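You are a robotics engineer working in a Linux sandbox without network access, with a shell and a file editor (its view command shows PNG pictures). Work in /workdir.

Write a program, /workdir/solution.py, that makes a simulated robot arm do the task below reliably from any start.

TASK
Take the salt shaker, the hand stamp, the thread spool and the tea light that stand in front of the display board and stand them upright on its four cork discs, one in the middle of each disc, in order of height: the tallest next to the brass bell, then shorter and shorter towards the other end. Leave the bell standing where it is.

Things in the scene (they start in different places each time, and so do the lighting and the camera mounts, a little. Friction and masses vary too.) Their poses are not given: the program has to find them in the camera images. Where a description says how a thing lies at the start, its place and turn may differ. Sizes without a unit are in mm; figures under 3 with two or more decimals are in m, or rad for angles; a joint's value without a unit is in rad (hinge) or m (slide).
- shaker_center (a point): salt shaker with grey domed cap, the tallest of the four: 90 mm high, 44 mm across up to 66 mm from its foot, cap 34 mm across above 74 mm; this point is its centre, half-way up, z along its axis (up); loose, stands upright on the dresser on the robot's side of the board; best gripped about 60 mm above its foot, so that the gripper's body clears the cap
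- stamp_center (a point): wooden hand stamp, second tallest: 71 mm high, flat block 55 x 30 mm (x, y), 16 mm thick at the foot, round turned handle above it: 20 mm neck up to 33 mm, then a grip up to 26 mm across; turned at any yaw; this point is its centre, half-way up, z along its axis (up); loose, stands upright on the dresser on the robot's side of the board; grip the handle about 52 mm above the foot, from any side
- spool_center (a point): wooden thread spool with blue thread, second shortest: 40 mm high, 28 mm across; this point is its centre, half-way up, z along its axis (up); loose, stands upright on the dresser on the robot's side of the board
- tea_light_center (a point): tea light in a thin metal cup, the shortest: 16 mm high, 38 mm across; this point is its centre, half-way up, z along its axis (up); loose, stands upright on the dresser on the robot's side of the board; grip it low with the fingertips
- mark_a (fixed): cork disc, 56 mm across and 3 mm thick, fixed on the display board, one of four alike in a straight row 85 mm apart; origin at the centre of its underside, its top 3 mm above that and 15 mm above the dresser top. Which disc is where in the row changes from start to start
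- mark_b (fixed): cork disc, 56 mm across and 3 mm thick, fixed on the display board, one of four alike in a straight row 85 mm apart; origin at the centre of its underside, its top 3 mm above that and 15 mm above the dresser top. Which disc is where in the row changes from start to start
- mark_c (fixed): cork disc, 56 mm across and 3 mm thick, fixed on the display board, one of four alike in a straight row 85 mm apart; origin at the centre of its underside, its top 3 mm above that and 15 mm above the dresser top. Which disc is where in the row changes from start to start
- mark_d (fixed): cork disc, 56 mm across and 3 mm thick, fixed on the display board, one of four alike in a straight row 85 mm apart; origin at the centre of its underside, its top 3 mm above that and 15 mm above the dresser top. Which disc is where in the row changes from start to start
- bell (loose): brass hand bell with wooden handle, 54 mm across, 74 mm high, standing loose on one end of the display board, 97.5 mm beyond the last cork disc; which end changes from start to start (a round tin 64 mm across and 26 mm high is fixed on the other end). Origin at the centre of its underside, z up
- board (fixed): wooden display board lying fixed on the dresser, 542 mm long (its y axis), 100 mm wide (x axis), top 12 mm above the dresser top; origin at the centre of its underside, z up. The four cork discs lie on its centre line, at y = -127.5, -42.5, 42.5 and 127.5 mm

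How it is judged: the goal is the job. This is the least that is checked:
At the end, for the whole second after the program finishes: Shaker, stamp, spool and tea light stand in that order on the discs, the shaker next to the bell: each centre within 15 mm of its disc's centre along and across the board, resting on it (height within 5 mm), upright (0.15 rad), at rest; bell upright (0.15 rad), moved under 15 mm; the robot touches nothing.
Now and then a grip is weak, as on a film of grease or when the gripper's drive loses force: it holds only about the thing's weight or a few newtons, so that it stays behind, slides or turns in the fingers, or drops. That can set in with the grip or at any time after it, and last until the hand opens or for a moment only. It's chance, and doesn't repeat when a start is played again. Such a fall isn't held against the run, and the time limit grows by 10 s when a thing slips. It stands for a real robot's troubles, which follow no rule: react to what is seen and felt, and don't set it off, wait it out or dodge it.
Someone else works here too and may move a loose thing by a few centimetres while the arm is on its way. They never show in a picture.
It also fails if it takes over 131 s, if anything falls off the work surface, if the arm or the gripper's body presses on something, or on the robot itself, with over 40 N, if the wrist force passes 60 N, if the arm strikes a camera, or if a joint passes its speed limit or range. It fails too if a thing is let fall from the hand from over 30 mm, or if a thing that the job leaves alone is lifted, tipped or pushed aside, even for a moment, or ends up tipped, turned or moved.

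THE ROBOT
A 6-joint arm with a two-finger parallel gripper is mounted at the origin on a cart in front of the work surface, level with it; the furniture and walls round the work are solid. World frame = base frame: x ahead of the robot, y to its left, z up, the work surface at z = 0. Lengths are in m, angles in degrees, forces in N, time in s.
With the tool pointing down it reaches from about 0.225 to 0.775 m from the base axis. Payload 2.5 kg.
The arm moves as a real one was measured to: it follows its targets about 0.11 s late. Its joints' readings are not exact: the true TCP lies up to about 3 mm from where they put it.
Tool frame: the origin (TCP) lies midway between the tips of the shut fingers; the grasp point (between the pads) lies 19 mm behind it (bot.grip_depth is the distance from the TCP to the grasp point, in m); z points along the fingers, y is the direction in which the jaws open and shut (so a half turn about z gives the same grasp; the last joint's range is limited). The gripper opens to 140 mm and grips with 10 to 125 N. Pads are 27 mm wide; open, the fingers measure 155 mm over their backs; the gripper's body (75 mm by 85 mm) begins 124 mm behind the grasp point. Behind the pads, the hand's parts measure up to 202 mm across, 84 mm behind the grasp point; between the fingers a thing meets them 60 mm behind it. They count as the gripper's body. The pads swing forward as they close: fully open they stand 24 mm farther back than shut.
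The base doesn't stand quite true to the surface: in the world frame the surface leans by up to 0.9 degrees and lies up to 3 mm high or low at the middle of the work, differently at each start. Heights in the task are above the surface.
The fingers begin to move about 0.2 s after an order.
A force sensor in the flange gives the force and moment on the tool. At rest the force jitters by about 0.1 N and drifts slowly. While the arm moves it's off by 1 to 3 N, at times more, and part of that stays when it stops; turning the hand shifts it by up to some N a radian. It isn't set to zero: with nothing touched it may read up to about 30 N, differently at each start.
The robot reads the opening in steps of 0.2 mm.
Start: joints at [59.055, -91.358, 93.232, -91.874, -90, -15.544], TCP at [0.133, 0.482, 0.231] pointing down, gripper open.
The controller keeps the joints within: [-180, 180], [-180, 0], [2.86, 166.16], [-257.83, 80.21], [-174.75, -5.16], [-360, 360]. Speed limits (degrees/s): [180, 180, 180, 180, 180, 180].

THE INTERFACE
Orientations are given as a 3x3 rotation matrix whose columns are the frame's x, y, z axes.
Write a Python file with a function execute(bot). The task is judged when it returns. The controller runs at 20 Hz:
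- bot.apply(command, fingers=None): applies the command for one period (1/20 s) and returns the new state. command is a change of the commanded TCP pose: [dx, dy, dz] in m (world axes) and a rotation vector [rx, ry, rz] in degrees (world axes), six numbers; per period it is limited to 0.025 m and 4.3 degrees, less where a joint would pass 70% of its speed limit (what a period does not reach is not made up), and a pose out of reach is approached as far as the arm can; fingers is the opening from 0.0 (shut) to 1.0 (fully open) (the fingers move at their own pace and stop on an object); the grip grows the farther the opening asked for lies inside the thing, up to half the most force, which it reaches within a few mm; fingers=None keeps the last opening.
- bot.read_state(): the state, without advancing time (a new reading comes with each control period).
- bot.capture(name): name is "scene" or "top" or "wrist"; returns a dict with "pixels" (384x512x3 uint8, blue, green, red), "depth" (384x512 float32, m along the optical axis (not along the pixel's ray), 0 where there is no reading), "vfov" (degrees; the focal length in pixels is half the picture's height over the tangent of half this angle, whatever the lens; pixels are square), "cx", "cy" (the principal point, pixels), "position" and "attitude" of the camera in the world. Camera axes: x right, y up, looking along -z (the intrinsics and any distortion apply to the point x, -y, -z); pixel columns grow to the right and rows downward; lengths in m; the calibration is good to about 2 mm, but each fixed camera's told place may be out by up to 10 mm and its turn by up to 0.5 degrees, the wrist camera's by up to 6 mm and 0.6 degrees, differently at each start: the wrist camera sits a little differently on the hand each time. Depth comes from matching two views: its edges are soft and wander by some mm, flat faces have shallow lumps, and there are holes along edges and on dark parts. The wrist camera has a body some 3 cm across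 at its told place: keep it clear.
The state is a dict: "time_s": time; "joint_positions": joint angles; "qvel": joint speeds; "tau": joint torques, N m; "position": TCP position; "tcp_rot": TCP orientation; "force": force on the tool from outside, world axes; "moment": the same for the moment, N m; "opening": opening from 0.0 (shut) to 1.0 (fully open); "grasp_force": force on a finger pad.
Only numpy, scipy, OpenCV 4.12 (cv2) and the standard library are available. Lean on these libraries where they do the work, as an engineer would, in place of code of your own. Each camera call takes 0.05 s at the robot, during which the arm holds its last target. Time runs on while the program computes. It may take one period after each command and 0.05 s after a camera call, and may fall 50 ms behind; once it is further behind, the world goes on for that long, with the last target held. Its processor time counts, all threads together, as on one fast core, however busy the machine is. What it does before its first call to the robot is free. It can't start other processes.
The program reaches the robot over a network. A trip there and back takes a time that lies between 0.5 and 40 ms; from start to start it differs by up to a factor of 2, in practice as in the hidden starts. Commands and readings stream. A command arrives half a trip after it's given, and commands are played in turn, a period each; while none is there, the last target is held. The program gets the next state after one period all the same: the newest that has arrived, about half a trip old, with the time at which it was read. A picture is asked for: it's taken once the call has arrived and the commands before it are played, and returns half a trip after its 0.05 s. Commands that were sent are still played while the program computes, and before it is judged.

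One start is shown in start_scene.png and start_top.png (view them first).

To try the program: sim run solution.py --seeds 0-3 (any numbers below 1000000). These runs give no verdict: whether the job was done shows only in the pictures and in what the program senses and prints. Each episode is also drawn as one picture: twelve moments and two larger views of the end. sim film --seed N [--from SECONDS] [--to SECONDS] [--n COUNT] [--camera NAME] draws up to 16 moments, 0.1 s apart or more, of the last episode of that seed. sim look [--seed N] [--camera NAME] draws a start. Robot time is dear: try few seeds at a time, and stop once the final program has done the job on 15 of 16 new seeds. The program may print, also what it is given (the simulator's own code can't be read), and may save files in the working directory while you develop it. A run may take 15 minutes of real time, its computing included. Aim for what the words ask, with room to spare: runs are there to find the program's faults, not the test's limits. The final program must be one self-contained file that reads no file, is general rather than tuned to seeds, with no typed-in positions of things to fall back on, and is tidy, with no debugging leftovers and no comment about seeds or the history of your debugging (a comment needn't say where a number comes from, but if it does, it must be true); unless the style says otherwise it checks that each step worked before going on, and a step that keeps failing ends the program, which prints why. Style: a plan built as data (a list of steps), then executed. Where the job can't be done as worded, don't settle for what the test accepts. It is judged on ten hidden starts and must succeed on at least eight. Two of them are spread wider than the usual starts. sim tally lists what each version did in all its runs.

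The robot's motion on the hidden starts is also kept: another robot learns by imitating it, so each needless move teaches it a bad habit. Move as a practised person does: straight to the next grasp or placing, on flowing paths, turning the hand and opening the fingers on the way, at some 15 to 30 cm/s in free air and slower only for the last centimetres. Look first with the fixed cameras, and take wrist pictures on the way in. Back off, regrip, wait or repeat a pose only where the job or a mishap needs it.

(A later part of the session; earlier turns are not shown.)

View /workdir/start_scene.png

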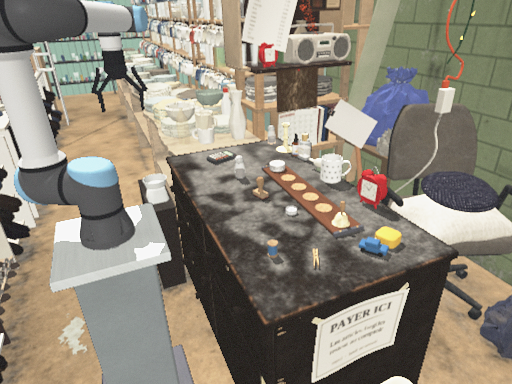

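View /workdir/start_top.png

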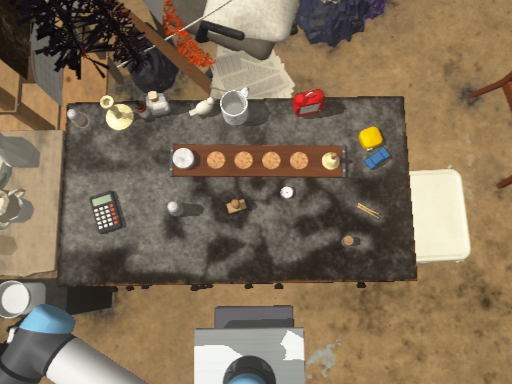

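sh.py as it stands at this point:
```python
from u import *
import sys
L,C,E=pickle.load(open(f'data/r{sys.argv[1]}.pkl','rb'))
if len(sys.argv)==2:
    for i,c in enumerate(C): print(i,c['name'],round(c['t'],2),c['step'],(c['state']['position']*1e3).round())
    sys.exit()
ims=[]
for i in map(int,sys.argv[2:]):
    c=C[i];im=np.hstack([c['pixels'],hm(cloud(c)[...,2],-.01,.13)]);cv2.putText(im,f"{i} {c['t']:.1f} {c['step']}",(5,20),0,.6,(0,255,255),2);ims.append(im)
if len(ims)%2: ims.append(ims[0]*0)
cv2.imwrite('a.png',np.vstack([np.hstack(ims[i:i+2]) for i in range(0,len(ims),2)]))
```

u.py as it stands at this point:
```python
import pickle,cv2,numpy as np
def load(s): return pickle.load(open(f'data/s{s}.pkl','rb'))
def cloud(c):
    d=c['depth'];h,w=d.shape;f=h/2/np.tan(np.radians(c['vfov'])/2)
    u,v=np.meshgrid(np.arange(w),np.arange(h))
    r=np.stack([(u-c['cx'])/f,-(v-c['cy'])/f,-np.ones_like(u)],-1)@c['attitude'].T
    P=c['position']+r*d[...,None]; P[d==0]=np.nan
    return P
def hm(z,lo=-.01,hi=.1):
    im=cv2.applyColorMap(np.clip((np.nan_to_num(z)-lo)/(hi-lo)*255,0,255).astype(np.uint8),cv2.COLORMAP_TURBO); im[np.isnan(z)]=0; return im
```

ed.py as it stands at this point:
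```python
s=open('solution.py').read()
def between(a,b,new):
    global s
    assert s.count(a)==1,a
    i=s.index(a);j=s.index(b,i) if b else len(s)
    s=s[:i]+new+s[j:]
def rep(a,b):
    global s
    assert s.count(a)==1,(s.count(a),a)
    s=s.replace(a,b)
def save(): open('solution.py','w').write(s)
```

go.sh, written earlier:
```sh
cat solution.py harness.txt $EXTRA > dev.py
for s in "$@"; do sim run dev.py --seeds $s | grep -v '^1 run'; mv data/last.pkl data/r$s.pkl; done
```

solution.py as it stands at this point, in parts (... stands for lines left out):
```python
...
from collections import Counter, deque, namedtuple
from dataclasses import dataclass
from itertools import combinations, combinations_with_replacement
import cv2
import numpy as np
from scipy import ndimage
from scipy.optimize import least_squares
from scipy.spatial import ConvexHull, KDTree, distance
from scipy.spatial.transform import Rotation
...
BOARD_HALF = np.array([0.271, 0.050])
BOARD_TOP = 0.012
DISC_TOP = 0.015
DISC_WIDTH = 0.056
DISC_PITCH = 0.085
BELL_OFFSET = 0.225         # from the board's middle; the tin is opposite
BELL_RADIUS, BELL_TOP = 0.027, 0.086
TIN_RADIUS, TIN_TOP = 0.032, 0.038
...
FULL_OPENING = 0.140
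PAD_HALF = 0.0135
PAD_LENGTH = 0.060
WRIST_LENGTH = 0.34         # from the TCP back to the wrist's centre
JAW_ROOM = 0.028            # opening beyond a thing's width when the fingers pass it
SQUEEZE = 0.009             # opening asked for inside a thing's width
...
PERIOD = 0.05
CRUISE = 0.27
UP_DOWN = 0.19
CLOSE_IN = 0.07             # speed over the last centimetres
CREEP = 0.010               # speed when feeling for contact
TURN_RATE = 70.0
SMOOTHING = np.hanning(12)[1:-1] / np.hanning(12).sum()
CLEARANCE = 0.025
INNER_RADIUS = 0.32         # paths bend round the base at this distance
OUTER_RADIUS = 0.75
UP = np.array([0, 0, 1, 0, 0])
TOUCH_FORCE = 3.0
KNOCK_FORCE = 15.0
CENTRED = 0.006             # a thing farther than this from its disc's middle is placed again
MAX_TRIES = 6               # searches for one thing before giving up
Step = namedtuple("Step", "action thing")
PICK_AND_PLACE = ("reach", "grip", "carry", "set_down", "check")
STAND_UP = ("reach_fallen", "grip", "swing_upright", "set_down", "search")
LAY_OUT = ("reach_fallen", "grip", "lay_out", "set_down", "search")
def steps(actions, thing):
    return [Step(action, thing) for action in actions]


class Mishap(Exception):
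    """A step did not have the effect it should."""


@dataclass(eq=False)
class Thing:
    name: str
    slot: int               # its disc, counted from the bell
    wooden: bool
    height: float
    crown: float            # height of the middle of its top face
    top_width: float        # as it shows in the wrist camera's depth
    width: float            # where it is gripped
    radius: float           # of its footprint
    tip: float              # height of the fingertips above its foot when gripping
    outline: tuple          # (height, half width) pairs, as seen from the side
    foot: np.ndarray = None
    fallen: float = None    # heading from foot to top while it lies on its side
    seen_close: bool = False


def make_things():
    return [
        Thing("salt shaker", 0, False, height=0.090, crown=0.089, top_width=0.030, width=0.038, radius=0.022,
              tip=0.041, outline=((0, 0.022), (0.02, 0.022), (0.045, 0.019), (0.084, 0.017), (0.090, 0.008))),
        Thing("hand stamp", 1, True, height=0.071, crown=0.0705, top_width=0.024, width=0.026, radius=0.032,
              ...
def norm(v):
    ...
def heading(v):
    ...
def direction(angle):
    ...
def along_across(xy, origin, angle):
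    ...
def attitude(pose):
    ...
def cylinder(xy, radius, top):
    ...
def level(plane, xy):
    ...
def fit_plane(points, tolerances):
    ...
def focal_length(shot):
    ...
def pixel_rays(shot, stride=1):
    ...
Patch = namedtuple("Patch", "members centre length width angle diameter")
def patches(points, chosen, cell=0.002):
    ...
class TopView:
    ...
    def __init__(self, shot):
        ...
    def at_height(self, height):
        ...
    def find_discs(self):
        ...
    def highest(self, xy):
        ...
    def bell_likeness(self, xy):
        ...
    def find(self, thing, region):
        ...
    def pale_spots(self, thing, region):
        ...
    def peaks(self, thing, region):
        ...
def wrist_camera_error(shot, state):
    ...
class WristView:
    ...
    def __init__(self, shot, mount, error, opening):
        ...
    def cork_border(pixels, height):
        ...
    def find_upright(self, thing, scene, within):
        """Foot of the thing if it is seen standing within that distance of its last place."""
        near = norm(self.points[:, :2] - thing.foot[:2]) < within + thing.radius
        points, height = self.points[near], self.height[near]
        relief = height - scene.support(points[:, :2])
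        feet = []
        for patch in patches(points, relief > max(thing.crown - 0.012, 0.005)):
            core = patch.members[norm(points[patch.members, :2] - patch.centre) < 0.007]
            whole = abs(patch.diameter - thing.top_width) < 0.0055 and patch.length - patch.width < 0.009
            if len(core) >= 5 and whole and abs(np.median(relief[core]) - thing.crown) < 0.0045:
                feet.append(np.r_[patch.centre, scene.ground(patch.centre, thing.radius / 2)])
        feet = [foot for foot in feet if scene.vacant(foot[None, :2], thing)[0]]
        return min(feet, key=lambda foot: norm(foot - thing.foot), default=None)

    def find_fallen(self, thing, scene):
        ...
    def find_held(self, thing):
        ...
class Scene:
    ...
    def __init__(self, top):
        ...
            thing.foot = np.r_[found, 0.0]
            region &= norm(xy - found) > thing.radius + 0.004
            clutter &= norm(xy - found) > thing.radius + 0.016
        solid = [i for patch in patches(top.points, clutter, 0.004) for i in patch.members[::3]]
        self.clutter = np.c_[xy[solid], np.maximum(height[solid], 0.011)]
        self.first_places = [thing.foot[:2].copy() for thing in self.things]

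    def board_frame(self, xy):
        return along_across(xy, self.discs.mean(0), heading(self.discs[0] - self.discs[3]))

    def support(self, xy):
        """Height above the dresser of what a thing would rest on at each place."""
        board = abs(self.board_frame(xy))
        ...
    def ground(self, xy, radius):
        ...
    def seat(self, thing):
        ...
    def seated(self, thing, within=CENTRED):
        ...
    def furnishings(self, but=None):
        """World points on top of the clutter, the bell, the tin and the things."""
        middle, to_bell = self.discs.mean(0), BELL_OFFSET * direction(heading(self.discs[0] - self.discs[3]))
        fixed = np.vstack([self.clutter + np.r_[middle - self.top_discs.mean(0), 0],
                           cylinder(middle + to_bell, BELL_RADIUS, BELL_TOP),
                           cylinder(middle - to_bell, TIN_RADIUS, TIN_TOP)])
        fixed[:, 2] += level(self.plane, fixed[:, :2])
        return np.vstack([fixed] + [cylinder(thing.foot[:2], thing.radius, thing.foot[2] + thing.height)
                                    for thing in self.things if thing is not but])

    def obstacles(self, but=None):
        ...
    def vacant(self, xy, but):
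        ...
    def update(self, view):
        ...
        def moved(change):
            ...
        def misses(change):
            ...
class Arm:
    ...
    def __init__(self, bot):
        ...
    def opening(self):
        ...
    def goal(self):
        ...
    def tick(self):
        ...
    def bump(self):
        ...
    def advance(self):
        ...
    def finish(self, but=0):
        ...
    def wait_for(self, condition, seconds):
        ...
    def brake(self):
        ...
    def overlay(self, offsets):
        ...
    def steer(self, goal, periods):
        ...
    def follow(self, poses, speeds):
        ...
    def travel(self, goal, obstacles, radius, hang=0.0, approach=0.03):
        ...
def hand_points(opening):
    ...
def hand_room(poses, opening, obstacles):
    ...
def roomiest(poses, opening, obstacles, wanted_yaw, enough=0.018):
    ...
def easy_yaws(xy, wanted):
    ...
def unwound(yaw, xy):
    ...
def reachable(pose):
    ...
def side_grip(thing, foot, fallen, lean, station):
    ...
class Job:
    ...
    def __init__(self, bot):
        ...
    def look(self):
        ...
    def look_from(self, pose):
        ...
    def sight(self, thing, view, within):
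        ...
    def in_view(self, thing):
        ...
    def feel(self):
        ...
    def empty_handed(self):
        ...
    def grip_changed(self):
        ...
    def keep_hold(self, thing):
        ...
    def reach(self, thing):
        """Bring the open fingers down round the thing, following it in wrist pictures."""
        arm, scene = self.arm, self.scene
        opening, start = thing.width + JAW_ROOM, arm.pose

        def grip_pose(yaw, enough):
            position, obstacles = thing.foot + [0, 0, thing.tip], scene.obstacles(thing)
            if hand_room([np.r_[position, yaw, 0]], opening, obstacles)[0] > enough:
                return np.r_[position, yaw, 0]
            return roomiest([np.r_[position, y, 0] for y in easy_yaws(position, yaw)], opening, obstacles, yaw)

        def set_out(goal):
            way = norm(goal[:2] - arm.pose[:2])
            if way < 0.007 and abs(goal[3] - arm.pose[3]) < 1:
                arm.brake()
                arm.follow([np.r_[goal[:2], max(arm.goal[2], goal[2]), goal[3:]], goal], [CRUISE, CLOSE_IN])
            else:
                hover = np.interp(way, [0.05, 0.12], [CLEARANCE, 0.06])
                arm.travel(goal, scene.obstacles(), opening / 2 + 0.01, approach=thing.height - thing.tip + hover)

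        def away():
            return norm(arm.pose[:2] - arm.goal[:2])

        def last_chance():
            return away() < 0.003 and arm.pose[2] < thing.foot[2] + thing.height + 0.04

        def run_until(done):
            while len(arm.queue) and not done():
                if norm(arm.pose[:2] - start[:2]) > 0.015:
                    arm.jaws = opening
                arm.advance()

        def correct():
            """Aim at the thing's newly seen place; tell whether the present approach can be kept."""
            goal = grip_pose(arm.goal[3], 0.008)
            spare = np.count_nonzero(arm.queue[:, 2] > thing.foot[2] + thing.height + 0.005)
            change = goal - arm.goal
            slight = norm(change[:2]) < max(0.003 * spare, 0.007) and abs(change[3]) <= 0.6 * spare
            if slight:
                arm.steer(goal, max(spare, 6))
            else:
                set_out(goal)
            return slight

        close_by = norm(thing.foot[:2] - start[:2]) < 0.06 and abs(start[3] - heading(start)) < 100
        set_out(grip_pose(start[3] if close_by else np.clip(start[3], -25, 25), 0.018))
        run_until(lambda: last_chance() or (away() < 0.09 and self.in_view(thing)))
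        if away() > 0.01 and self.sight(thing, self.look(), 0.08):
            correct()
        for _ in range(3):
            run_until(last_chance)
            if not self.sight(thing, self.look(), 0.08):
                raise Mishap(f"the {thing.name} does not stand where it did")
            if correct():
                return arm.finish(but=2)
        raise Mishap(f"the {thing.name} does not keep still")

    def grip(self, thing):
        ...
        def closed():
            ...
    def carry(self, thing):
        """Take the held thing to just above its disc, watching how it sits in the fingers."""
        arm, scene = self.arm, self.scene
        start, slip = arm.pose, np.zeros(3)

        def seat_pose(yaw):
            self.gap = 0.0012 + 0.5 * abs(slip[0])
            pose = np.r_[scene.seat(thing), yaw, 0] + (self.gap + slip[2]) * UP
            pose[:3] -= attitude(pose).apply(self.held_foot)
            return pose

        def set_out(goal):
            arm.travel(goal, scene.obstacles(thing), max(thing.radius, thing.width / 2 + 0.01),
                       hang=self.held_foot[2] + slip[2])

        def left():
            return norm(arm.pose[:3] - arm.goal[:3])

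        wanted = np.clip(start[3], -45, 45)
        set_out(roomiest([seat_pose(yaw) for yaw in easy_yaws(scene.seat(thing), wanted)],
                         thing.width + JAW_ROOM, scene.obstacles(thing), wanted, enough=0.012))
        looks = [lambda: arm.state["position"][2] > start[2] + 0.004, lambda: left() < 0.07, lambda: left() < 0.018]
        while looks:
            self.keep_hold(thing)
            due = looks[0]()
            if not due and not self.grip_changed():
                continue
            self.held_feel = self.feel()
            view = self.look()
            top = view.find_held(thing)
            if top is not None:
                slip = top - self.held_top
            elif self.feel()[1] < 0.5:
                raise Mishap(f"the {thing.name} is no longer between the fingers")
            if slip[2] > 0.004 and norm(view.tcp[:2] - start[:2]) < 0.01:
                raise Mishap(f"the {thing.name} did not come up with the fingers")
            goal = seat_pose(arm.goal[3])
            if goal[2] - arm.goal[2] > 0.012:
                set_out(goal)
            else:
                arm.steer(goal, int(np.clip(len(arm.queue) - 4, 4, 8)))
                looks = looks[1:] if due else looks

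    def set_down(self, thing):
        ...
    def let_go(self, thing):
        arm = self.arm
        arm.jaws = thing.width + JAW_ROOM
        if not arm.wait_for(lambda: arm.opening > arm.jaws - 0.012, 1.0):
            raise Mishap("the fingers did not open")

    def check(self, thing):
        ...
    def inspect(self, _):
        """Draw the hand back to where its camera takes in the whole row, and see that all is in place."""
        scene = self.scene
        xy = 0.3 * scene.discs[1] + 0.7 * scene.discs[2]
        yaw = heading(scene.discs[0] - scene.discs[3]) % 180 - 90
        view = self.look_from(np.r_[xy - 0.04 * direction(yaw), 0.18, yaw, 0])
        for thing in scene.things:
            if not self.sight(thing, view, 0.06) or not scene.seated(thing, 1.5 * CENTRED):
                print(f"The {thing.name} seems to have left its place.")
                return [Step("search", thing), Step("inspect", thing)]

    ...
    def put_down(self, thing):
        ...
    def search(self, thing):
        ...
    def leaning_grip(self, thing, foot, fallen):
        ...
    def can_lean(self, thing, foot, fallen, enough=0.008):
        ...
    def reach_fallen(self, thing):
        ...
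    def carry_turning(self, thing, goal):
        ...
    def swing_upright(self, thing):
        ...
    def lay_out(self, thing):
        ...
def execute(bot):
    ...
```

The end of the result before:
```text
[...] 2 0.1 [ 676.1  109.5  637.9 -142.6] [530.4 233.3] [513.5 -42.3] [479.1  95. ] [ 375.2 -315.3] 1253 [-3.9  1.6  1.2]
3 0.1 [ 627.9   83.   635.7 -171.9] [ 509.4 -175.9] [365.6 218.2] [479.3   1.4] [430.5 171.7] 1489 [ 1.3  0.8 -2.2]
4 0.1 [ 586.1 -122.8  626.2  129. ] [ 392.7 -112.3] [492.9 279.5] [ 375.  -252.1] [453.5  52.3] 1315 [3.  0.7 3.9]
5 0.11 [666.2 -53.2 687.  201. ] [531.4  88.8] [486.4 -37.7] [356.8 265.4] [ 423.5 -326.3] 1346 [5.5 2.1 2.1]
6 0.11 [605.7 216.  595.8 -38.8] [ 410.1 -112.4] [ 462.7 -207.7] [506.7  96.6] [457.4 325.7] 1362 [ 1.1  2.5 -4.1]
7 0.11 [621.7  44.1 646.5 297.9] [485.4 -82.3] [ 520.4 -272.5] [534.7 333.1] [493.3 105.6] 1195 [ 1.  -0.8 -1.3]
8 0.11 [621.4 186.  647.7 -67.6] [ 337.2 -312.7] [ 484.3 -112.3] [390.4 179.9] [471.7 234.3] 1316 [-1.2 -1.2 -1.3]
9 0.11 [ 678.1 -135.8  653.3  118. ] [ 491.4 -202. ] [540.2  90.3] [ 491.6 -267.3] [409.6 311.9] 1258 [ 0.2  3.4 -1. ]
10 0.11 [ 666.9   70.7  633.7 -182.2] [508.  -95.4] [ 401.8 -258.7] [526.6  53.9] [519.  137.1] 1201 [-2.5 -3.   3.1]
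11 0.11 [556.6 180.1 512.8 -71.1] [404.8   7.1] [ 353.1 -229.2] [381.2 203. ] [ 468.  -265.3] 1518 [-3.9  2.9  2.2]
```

```bash
cd /workdir; sed -i 's/arm.opening > arm.jaws - 0.012/arm.opening > arm.jaws - 0.004/' solution.py; bash go.sh 1 2 3 4 6
```

```text
seed 1: ran (26.97 s, 0.19 s of it while the program computed)
  peaks (forces smoothed over 0.04 s; joint_speed as a share of its limit): {'wrist_N': 10.17, 'joint_speed': 0.27}
  printed:
    salt shaker @4.4 [ 527. -143.    1.] load [ 0.3  0.  41.1] 33.7mm 61N gap 1.5 60N crept 1.5 off [ 0.9 -0.7 -0. ]
    hand stamp @10.2 [363. 292.   3.] load [ 0.6  0.  33.2] 22.4mm 61N gap 1.3 61N crept 1.4 off [ 0.2 -0.  -0. ]
    thread spool @15.7 [507.  10.   1.] load [-0.4 -0.   8.3] 25.1mm 61N gap 1.5 61N crept 1.7 off [ 0.3 -0.  -0. ]
    tea light @21.2 [401. 128.   2.] load [-0.2 -0.   4.7] 31.7mm 61N gap 1.7 61N crept 1.8 off [ 0.4 -0.1 -0. ]
    final [-1.3  1.6] [-1.8 -0.1] [ 0.  -0.7] [-0.6  0.6]
    All four things stand on their discs.
seed 1 drawn, picture: /workdir/pics/film_19_1.png
seed 2: ran (25.31 s, 0.21 s of it while the program computed)
  peaks (forces smoothed over 0.04 s; joint_speed as a share of its limit): {'wrist_N': 11.6, 'joint_speed': 0.39}; upsets: ['stamp was moved 19 mm at 7.0 s']
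  printed:
    salt shaker @3.2 [527. 235.   3.] load [ 1. -0. 41.] 33.7mm 61N gap 1.4 61N crept 1.5 off [ 0.6 -0.9 -0. ]
    hand stamp @8.6 [521. -59.  -0.] load [ 0.9  0.  33. ] 22.6mm 61N gap 1.4 61N crept 1.2 off [ 0.7 -0.5  0. ]
    thread spool @13.3 [471.  92.   1.] load [0.1 0.  8. ] 25.2mm 61N gap 1.3 61N crept 1.4 off [-0.2 -0.4 -0. ]
    tea light @19.3 [ 365. -318.   -4.] load [-0.5  0.   4.4] 32.0mm 61N gap 1.4 61N crept 1.7 off [ 1.3 -0.1  0. ]
    final [-1.  -6.7] [ 0.1 -2.3] [ 0.5 -1.1] [ 1.2 -0.8]
    All four things stand on their discs.
seed 2 drawn, picture: /workdir/pics/film_20_2.png
seed 3: ran (27.7 s, 0.2 s of it while the program computed)
  peaks (forces smoothed over 0.04 s; joint_speed as a share of its limit): {'wrist_N': 10.7, 'joint_speed': 0.28}; upsets: ['shaker was moved 25 mm at 2.5 s']
  printed:
    salt shaker @4.5 [ 504. -150.   -2.] load [ 0.2  0.  41.2] 33.4mm 61N gap 1.4 61N crept 1.6 off [-0.5 -0.2 -0. ]
    hand stamp @10.1 [368. 227.  -2.] load [ 1.2  0.  33.3] 22.1mm 61N gap 1.7 61N crept 1.8 off [ 0.4 -0.5  0. ]
    thread spool @15.7 [479.   6.  -1.] load [0.3 0.  8.3] 25.1mm 61N gap 1.3 61N crept 1.4 off [-0.5  1.  -0. ]
    tea light @21.3 [431. 181.  -1.] load [0.3 0.  4.7] 33.2mm 61N gap 1.4 61N crept 1.7 off [0.  0.5 0. ]
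    final [-1.9 -5.1] [-1.  -2.4] [-0.   0.6] [0.  0.3]
    All four things stand on their discs.
seed 3 drawn, picture: /workdir/pics/film_21_3.png
seed 4: ran (27.0 s, 0.22 s of it while the program computed)
  peaks (forces smoothed over 0.04 s; joint_speed as a share of its limit): {'wrist_N': 11.47, 'joint_speed': 0.28}
  printed:
    salt shaker @4.0 [ 404. -118.    7.] load [ 0.2 -0.  41.6] 33.2mm 61N gap 1.3 61N crept 1.9 off [ 0.3  0.3 -0. ]
    hand stamp @9.8 [500. 282.   5.] load [ 1.2  0.  33.8] 22.6mm 61N gap 1.3 61N crept 1.9 off [ 0.1  0.7 -0. ]
    thread spool @15.7 [ 381. -258.    7.] load [-0.7  0.   8.9] 25.1mm 61N gap 1.6 61N crept 2.2 off [ 0.2  0.4 -0. ]
    tea light @21.5 [461.  49.   5.] load [0.9 0.  5.1] 32.2mm 61N gap 1.4 61N crept 1.7 off [-0.4  0.7  0. ]
    final [-1.6  1.8] [-1.5  0.5] [-0.4 -0.6] [-0.8  0.3]
    All four things stand on their discs.
seed 4 drawn, picture: /workdir/pics/film_22_4.png
seed 6: ran (27.42 s, 0.18 s of it while the program computed)
  peaks (forces smoothed over 0.04 s; joint_speed as a share of its limit): {'wrist_N': 13.17, 'joint_speed': 0.47}
  printed:
    salt shaker @3.8 [ 412. -111.    7.] load [ 0.5  0.  41.8] 33.2mm 60N gap 1.9 53N crept 2.0 off [ 2.8 -1.4 -0. ]
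    hand stamp @10.4 [ 467. -207.    6.] load [ 0.2  0.  33.7] 22.1mm 61N gap 1.2 61N crept 1.3 off [ 0.6 -0.8 -0. ]
    thread spool @15.6 [509. 100.   6.] load [-0.6 -0.   8.8] 24.9mm 61N gap 1.2 61N crept 1.6 off [ 0.5  0.  -0. ]
    tea light @21.0 [458. 327.   7.] load [0.7 0.  4.9] 32.5mm 61N gap 1.3 61N crept 1.8 off [ 0.1  0.2 -0. ]
    final [ 1.9 -8.1] [-1.  -2.8] [ 0.7 -0.5] [0.4 0.2]
    All four things stand on their discs.
seed 6 drawn, picture: /workdir/pics/film_23_6.png
```

```bash
cd /workdir; python3 sh.py 6 -1 -2; python3 - <<'E'
import pickle,numpy as np,cv2
ims=[]
for s in (2,3,6):
    L,C,E=pickle.load(open(f'data/r{s}.pkl','rb'))
    t=np.array([x['time_s'] for x in L]);p=np.array([x['position'] for x in L]);yaw=np.array([np.degrees(np.arctan2(x['tcp_rot'][1,0],x['tcp_rot'][0,0])) for x in L])
    v=np.r_[0,np.linalg.norm(np.diff(p,axis=0),axis=1)/np.maximum(np.diff(t),.01)];o=np.array([x['opening'] for x in L])
    im=np.full((340,1800,3),255,np.uint8)
    for g in range(0,340,100): cv2.line(im,(0,330-g),(1800,330-g),(220,220,220))
    for c in C: cv2.line(im,(int(c['t']*62),320),(int(c['t']*62),340),(0,0,0))
    for y,col in((v*1e3,(0,0,255)),(p[:,2]*1e3,(255,0,0)),(yaw+150,(0,160,0)),(o*140,(150,150,150))):
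        cv2.polylines(im,[np.c_[t*62,330-y].astype(np.int32)],False,col,1,cv2.LINE_AA)
    ims.append(im)
cv2.imwrite('b.png',np.vstack(ims))
E
```

View /workdir/a.png

View /workdir/b.png

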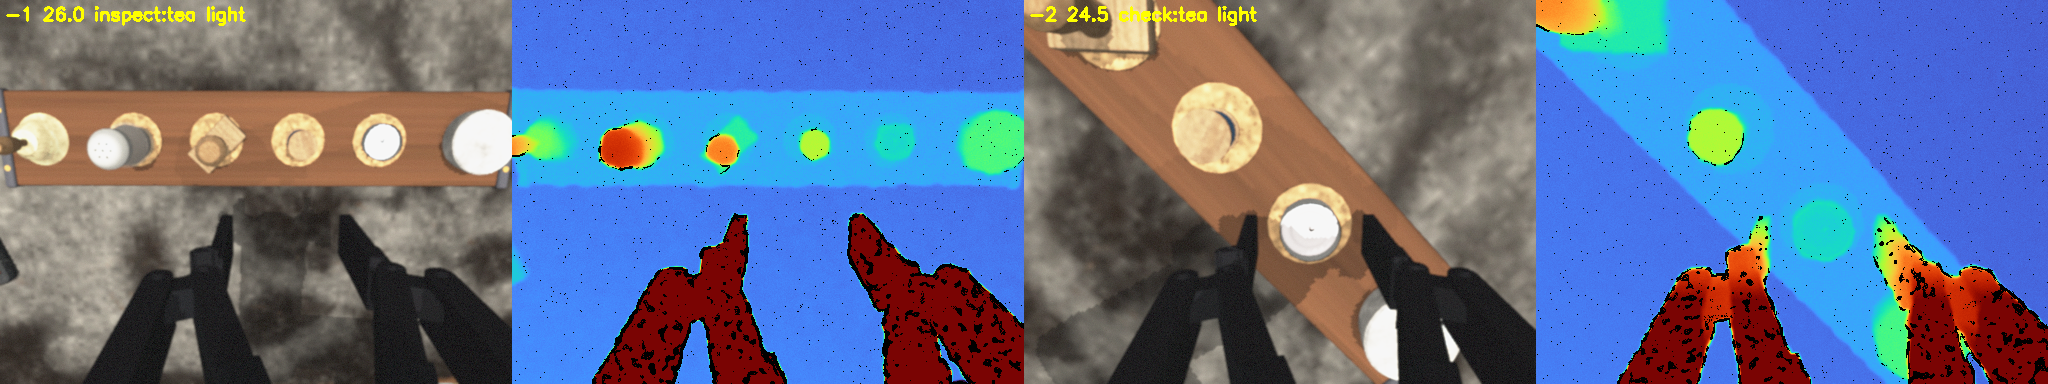

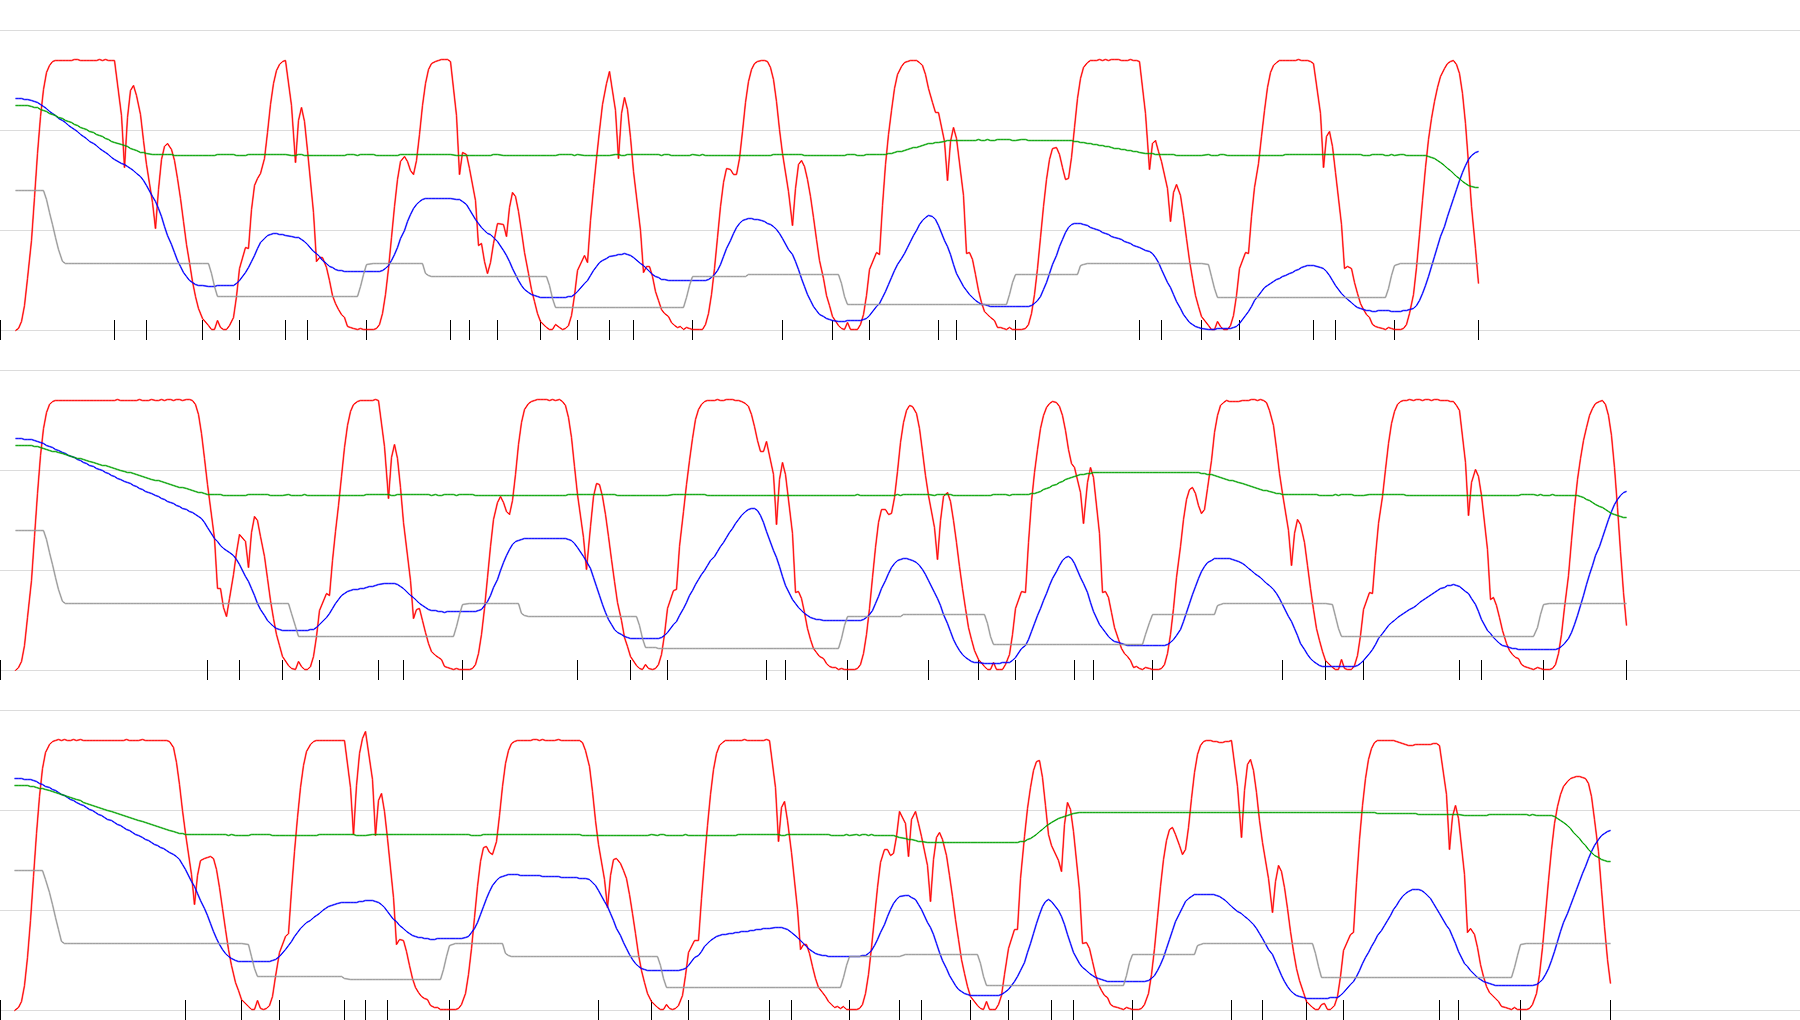

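```bash
cd /workdir; cat > rp3.py <<'E'
from u import *
import solution as S,sys
np.set_printoptions(precision=1,suppress=True,linewidth=200)
out=[]
for seed in sys.argv[1:]:
  L,C,E=pickle.load(open(f'data/r{seed}.pkl','rb'))
  sc=S.Scene(S.TopView(C[0]));c=C[1];st=c['state'];err=S.wrist_camera_error(c,st)
  mount=((c["position"]-st["position"])@st["tcp_rot"],st["tcp_rot"].T@c["attitude"])
  for i,c in enumerate(C):
    if i<2 or c['name']!='wrist':continue
    v=S.WristView(c,mount,err,c['state']['opening']*.14);sc.update(v)
    if c['step'][:5] not in('check','inspe'):continue
    for t in sc.things[:3]:
      if c['step'][0]=='c' and t.name not in c['step']:continue
      d=sc.discs[t.slot];near=S.norm(v.points[:,:2]-d)<.035;P=v.points[near];rel=v.height[near]-.015
      out.append(f"{t.name} s{seed} {c['step'][:5]} "+' '.join(str((max(S.patches(P,rel>t.crown-b),key=lambda p:p.diameter).centre-d)*1e3) for b in(.012,.007,.004,.003)))
print('\n'.join(sorted(out)))
E
python3 rp3.py 1 2 3 4 6
```

```text
hand stamp s1 check [ 0.2 -0. ] [ 0.1 -0.2] [-0.6 -0.4] [-0.6 -0.7]
hand stamp s1 inspe [-1.7 -0.6] [-2.1 -0.5] [-2.5 -1.1] [-1.7 -0.9]
hand stamp s2 check [ 0.7 -0.5] [ 0.1 -0.8] [-0.6 -1.1] [-0.8 -1.3]
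hand stamp s2 inspe [ 0.1 -2.3] [-0.3 -2.4] [-0.6 -1.7] [-1.2 -2. ]
hand stamp s3 check [ 0.4 -0.4] [ 0.1 -0.8] [-1.  -1.8] [-1.1 -1.6]
hand stamp s3 inspe [-1.  -2.4] [-0.9 -2.6] [-1.2 -2.1] [-1.8 -2.2]
hand stamp s4 check [0.1 0.7] [-0.8  0.7] [-1.3 -0.1] [-1.2 -0. ]
hand stamp s4 inspe [-1.3  0.9] [-1.5  1. ] [-2.  -0.2] [-2.  -0.4]
hand stamp s6 check [ 0.6 -0.8] [ 0.1 -0.9] [-0.8 -1.8] [-1.  -1.6]
hand stamp s6 inspe [-1.  -2.8] [-1.2 -3.3] [-1.3 -2.9] [-1.6 -2.6]
salt shaker s1 check [ 0.9 -0.7] [ 0.1 -1.8] [-0.8 -1.9] [-0.6 -1.7]
salt shaker s1 inspe [-1.3  1.6] [-1.2  0.6] [-1.5 -0.7] [-2.  -0.8]
salt shaker s2 check [ 0.6 -0.9] [-0.2 -1.5] [-0.8 -2.2] [-1.7 -2.4]
salt shaker s2 inspe [-1.  -6.7] [-1.5 -5.8] [-1.5 -4.7] [-2.4 -4.4]
salt shaker s3 check [-0.5 -0.2] [-1.1 -0.7] [-1.8 -1. ] [-2.1 -1.2]
salt shaker s3 inspe [-1.9 -5.1] [-2.3 -4. ] [-2.6 -3.5] [-2.9 -3.7]
salt shaker s4 check [0.3 0.3] [-0.7 -0.2] [-1.3 -0.9] [-1.7 -0.7]
salt shaker s4 inspe [-1.6  1.8] [-1.8  0.5] [-2.2 -0.1] [-2.6  0.4]
salt shaker s6 check [ 2.8 -1.4] [ 2.3 -2.2] [ 2.  -2.6] [ 1.4 -3. ]
salt shaker s6 inspe [ 1.9 -8.1] [ 1.8 -6.7] [ 1.3 -6. ] [ 1.7 -5.6]
thread spool s1 check [ 0.3 -0. ] [ 0.3 -0. ] [ 0.3 -0. ] [0.2 0.2]
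thread spool s1 inspe [-0.1 -0.8] [-0.1 -0.8] [-0.  -0.6] [ 0.1 -0.2]
thread spool s2 check [-0.2 -0.4] [-0.2 -0.4] [-0.2 -0.4] [-0.2 -0.4]
thread spool s2 inspe [ 0.5 -1.1] [ 0.5 -1.1] [ 0.5 -1.1] [ 0.7 -1.5]
thread spool s3 check [-0.5  1. ] [-0.5  1. ] [-0.5  1. ] [-0.5  0.9]
thread spool s3 inspe [-0.   0.6] [-0.   0.6] [-0.   0.6] [-0.   0.7]
thread spool s4 check [0.2 0.4] [0.2 0.4] [0.3 0.6] [0.3 0.6]
thread spool s4 inspe [-0.4 -0.6] [-0.4 -0.6] [-0.5 -0.6] [-0.7 -0.9]
thread spool s6 check [0.5 0. ] [0.5 0. ] [0.4 0.2] [0.4 0.2]
thread spool s6 inspe [ 0.7 -0.5] [ 0.7 -0.5] [ 0.7 -0.5] [ 0.7 -0.5]
```

```bash
cd /workdir; python3 - <<'E'
from ed import *
rep('''                feet.append(np.r_[patch.centre, scene.ground(patch.centre, thing.radius / 2)])
''','''                # Only the summit of a domed top is seen all round; the axis is square to the dresser.
                summit = patches(points[patch.members], relief[patch.members] > thing.crown - 0.005)
                xy = max(summit, key=lambda part: part.diameter, default=patch).centre + thing.crown * self.plane[:2]
                feet.append(np.r_[xy, scene.ground(xy, thing.radius / 2)])
''')
rep('''        return np.vstack([fixed] + [cylinder(thing.foot[:2], thing.radius, thing.foot[2] + thing.height)
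                                    for thing in self.things if thing is not but])''','''        return np.vstack([fixed] + [thing.top_points() for thing in self.things if thing is not but])''')
rep('''    seen_close: bool = False
''','''    seen_close: bool = False

    def top_points(self):
        """Obstacle points for its wide base and for its body."""
        xy, z = self.foot[:2], self.foot[2]
        return np.vstack([cylinder(xy, self.radius, z + self.outline[1][0]),
                          cylinder(xy, self.width / 2, z + self.height)])
''')
rep('''    def board_frame(self''','''    @property
    def facing(self):
        """The yaw at which the hand faces the board squarely."""
        return heading(self.discs[0] - self.discs[3]) % 180 - 90

    def board_frame(self''')
rep("else np.clip(start[3], -25, 25), 0.018)","else scene.facing, 0.018)")
rep("wanted = np.clip(start[3], -45, 45)","wanted = np.clip(start[3], scene.facing - 30, scene.facing + 30)")
rep("wanted, enough=0.012)","wanted, enough=0.011)")
between("        xy = 0.3 * scene.discs[1]","        for thing in scene.things:\n            if not self.sight",'''        view = self.look_from(np.r_[scene.discs.mean(0) - 0.04 * direction(scene.facing), 0.17, scene.facing, 0])
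''')
rep("1.5 * CENTRED","1.7 * CENTRED")
save()
E
cat > topple.txt <<'E'

_init=Job.__init__
def _i2(self,bot):
    _init(self,bot)
    arm=self.arm
    for k,ang in TOPPLE:
        t=self.scene.things[k];d=direction(ang)
        v=self.look_from(np.r_[t.foot[:2]*.92,.17,heading(t.foot),0]);self.sight(t,v,.08)
        arm.jaws=0;z=t.foot[2]+t.height-.008
        yaw=(ang+90)%180-90
        arm.follow([np.r_[t.foot[:2]-d*.05,.12,yaw,0],np.r_[t.foot[:2]-d*.05,z,yaw,0]],.2);arm.finish()
        arm.follow([np.r_[t.foot[:2]+d*.02,z,yaw,0],np.r_[t.foot[:2]+d*.02,.15,yaw,0]],.25);arm.finish()
        arm.jaws=.07;arm.wait_for(lambda:False,.8)
Job.__init__=_i2
E
t(){ (cat topple.txt; echo "TOPPLE=$2")>x.txt; EXTRA=x.txt bash go.sh $1; }; t 4 "[(0,90),(1,-90)]"; t 8 "[(0,10),(2,-90)]"
```

```text
seed 4: ran (52.71 s, 0.22 s of it while the program computed)
  peaks (forces smoothed over 0.04 s; joint_speed as a share of its limit): {'wrist_N': 9.84, 'joint_speed': 0.67}
  printed:
    In step 'reach': the salt shaker does not stand where it did.
    salt shaker @15.1 [ 401. -118.    7.] search @16.0 [382. -83.  26.] 112.99630829900784 [-214.9   38.5    6. ]
    load [35.9 -0.  35.2] 31.2mm 60N gap 8.0 59N crept 10.9 search @27.1 [ 592. -116.   21.] None [-2.8  7.3  0. ]
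    salt shaker @28.4 [ 593. -116.   21.] load [ 0.8 -0.  41.6] 33.4mm 60N gap 1.2 59N crept 1.5 off [ 0.4  2.  -0. ]
    hand stamp @33.4 [499. 282.   5.] load [ 0.9 -0.  33.8] 21.7mm 61N gap 1.2 61N crept 1.4 off [-0.3  0.4  0. ]
    thread spool @39.3 [ 380. -257.    7.] load [0.  0.  8.8] 25.1mm 61N gap 1.4 5N crept 4.2 off [-0.2  0.3  0. ]
    In step 'carry': the tea light did not come up with the fingers.
    tea light @45.1 [461.  50.   6.] load [ 0.3 -0.   5.1] 32.7mm 61N gap 1.5 4N search @46.3 [463.  61.   5.] None [-170.4  -69.7  -13.1]
    tea light @47.2 [463.  60.   5.] load [-0.4 -0.   4.7] 31.9mm 61N gap 1.6 61N crept 1.9 off [ 0.  -0.7  0. ]
    final [-0.6  4. ] [-0.4  1.5] [ 0.3 -0.4] [-1.1  0.6]
    All four things stand on their discs.
seed 4 drawn, picture: /workdir/pics/film_24_4.png
seed 8: ran (52.2 s, 0.24 s of it while the program computed)
  peaks (forces smoothed over 0.04 s; joint_speed as a share of its limit): {'wrist_N': 11.48, 'joint_speed': 0.58}; upsets: ['stamp was moved 16 mm at 19.6 s']
  printed:
    In step 'reach': the salt shaker does not stand where it did.
    salt shaker @16.1 [ 338. -316.    0.] search @17.6 [ 369. -287.   17.] 36.26914039024648 [-251.9 -472.9    7.1]
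    load [35.9  0.  35.2] 33.5mm 60N gap 8.0 60N crept 6.4 search @28.4 [611. 184.  13.] None [-12.4  -5.8   0.1]
    salt shaker @29.7 [611. 185.  13.] load [ 1.2 -0.  40.6] 34.4mm 61N gap 1.3 60N crept 1.4 off [-0.2  1.6 -0. ]
    hand stamp @34.6 [495. -98.  -1.] load [ 0.2  0.  32.7] 22.4mm 61N gap 1.3 61N crept 1.1 off [ 0.5 -0.  -0. ]
    thread spool @40.1 [388. 143.  -0.] load [-0.3  0.   7.9] 25.2mm 61N gap 1.2 18N crept 3.8 off [ 0.8 -0.6  0. ]
    tea light @45.9 [471. 237.  -1.] load [ 0.5 -0.   4.2] 32.4mm 61N gap 1.5 61N crept 1.7 off [ 0.8 -1.1  0. ]
    final [-1.2 -1.1] [-0.1 -1.3] [-0.1 -0.2] [ 1.3 -2.2]
    All four things stand on their discs.
seed 8 drawn, picture: /workdir/pics/film_25_8.png
```

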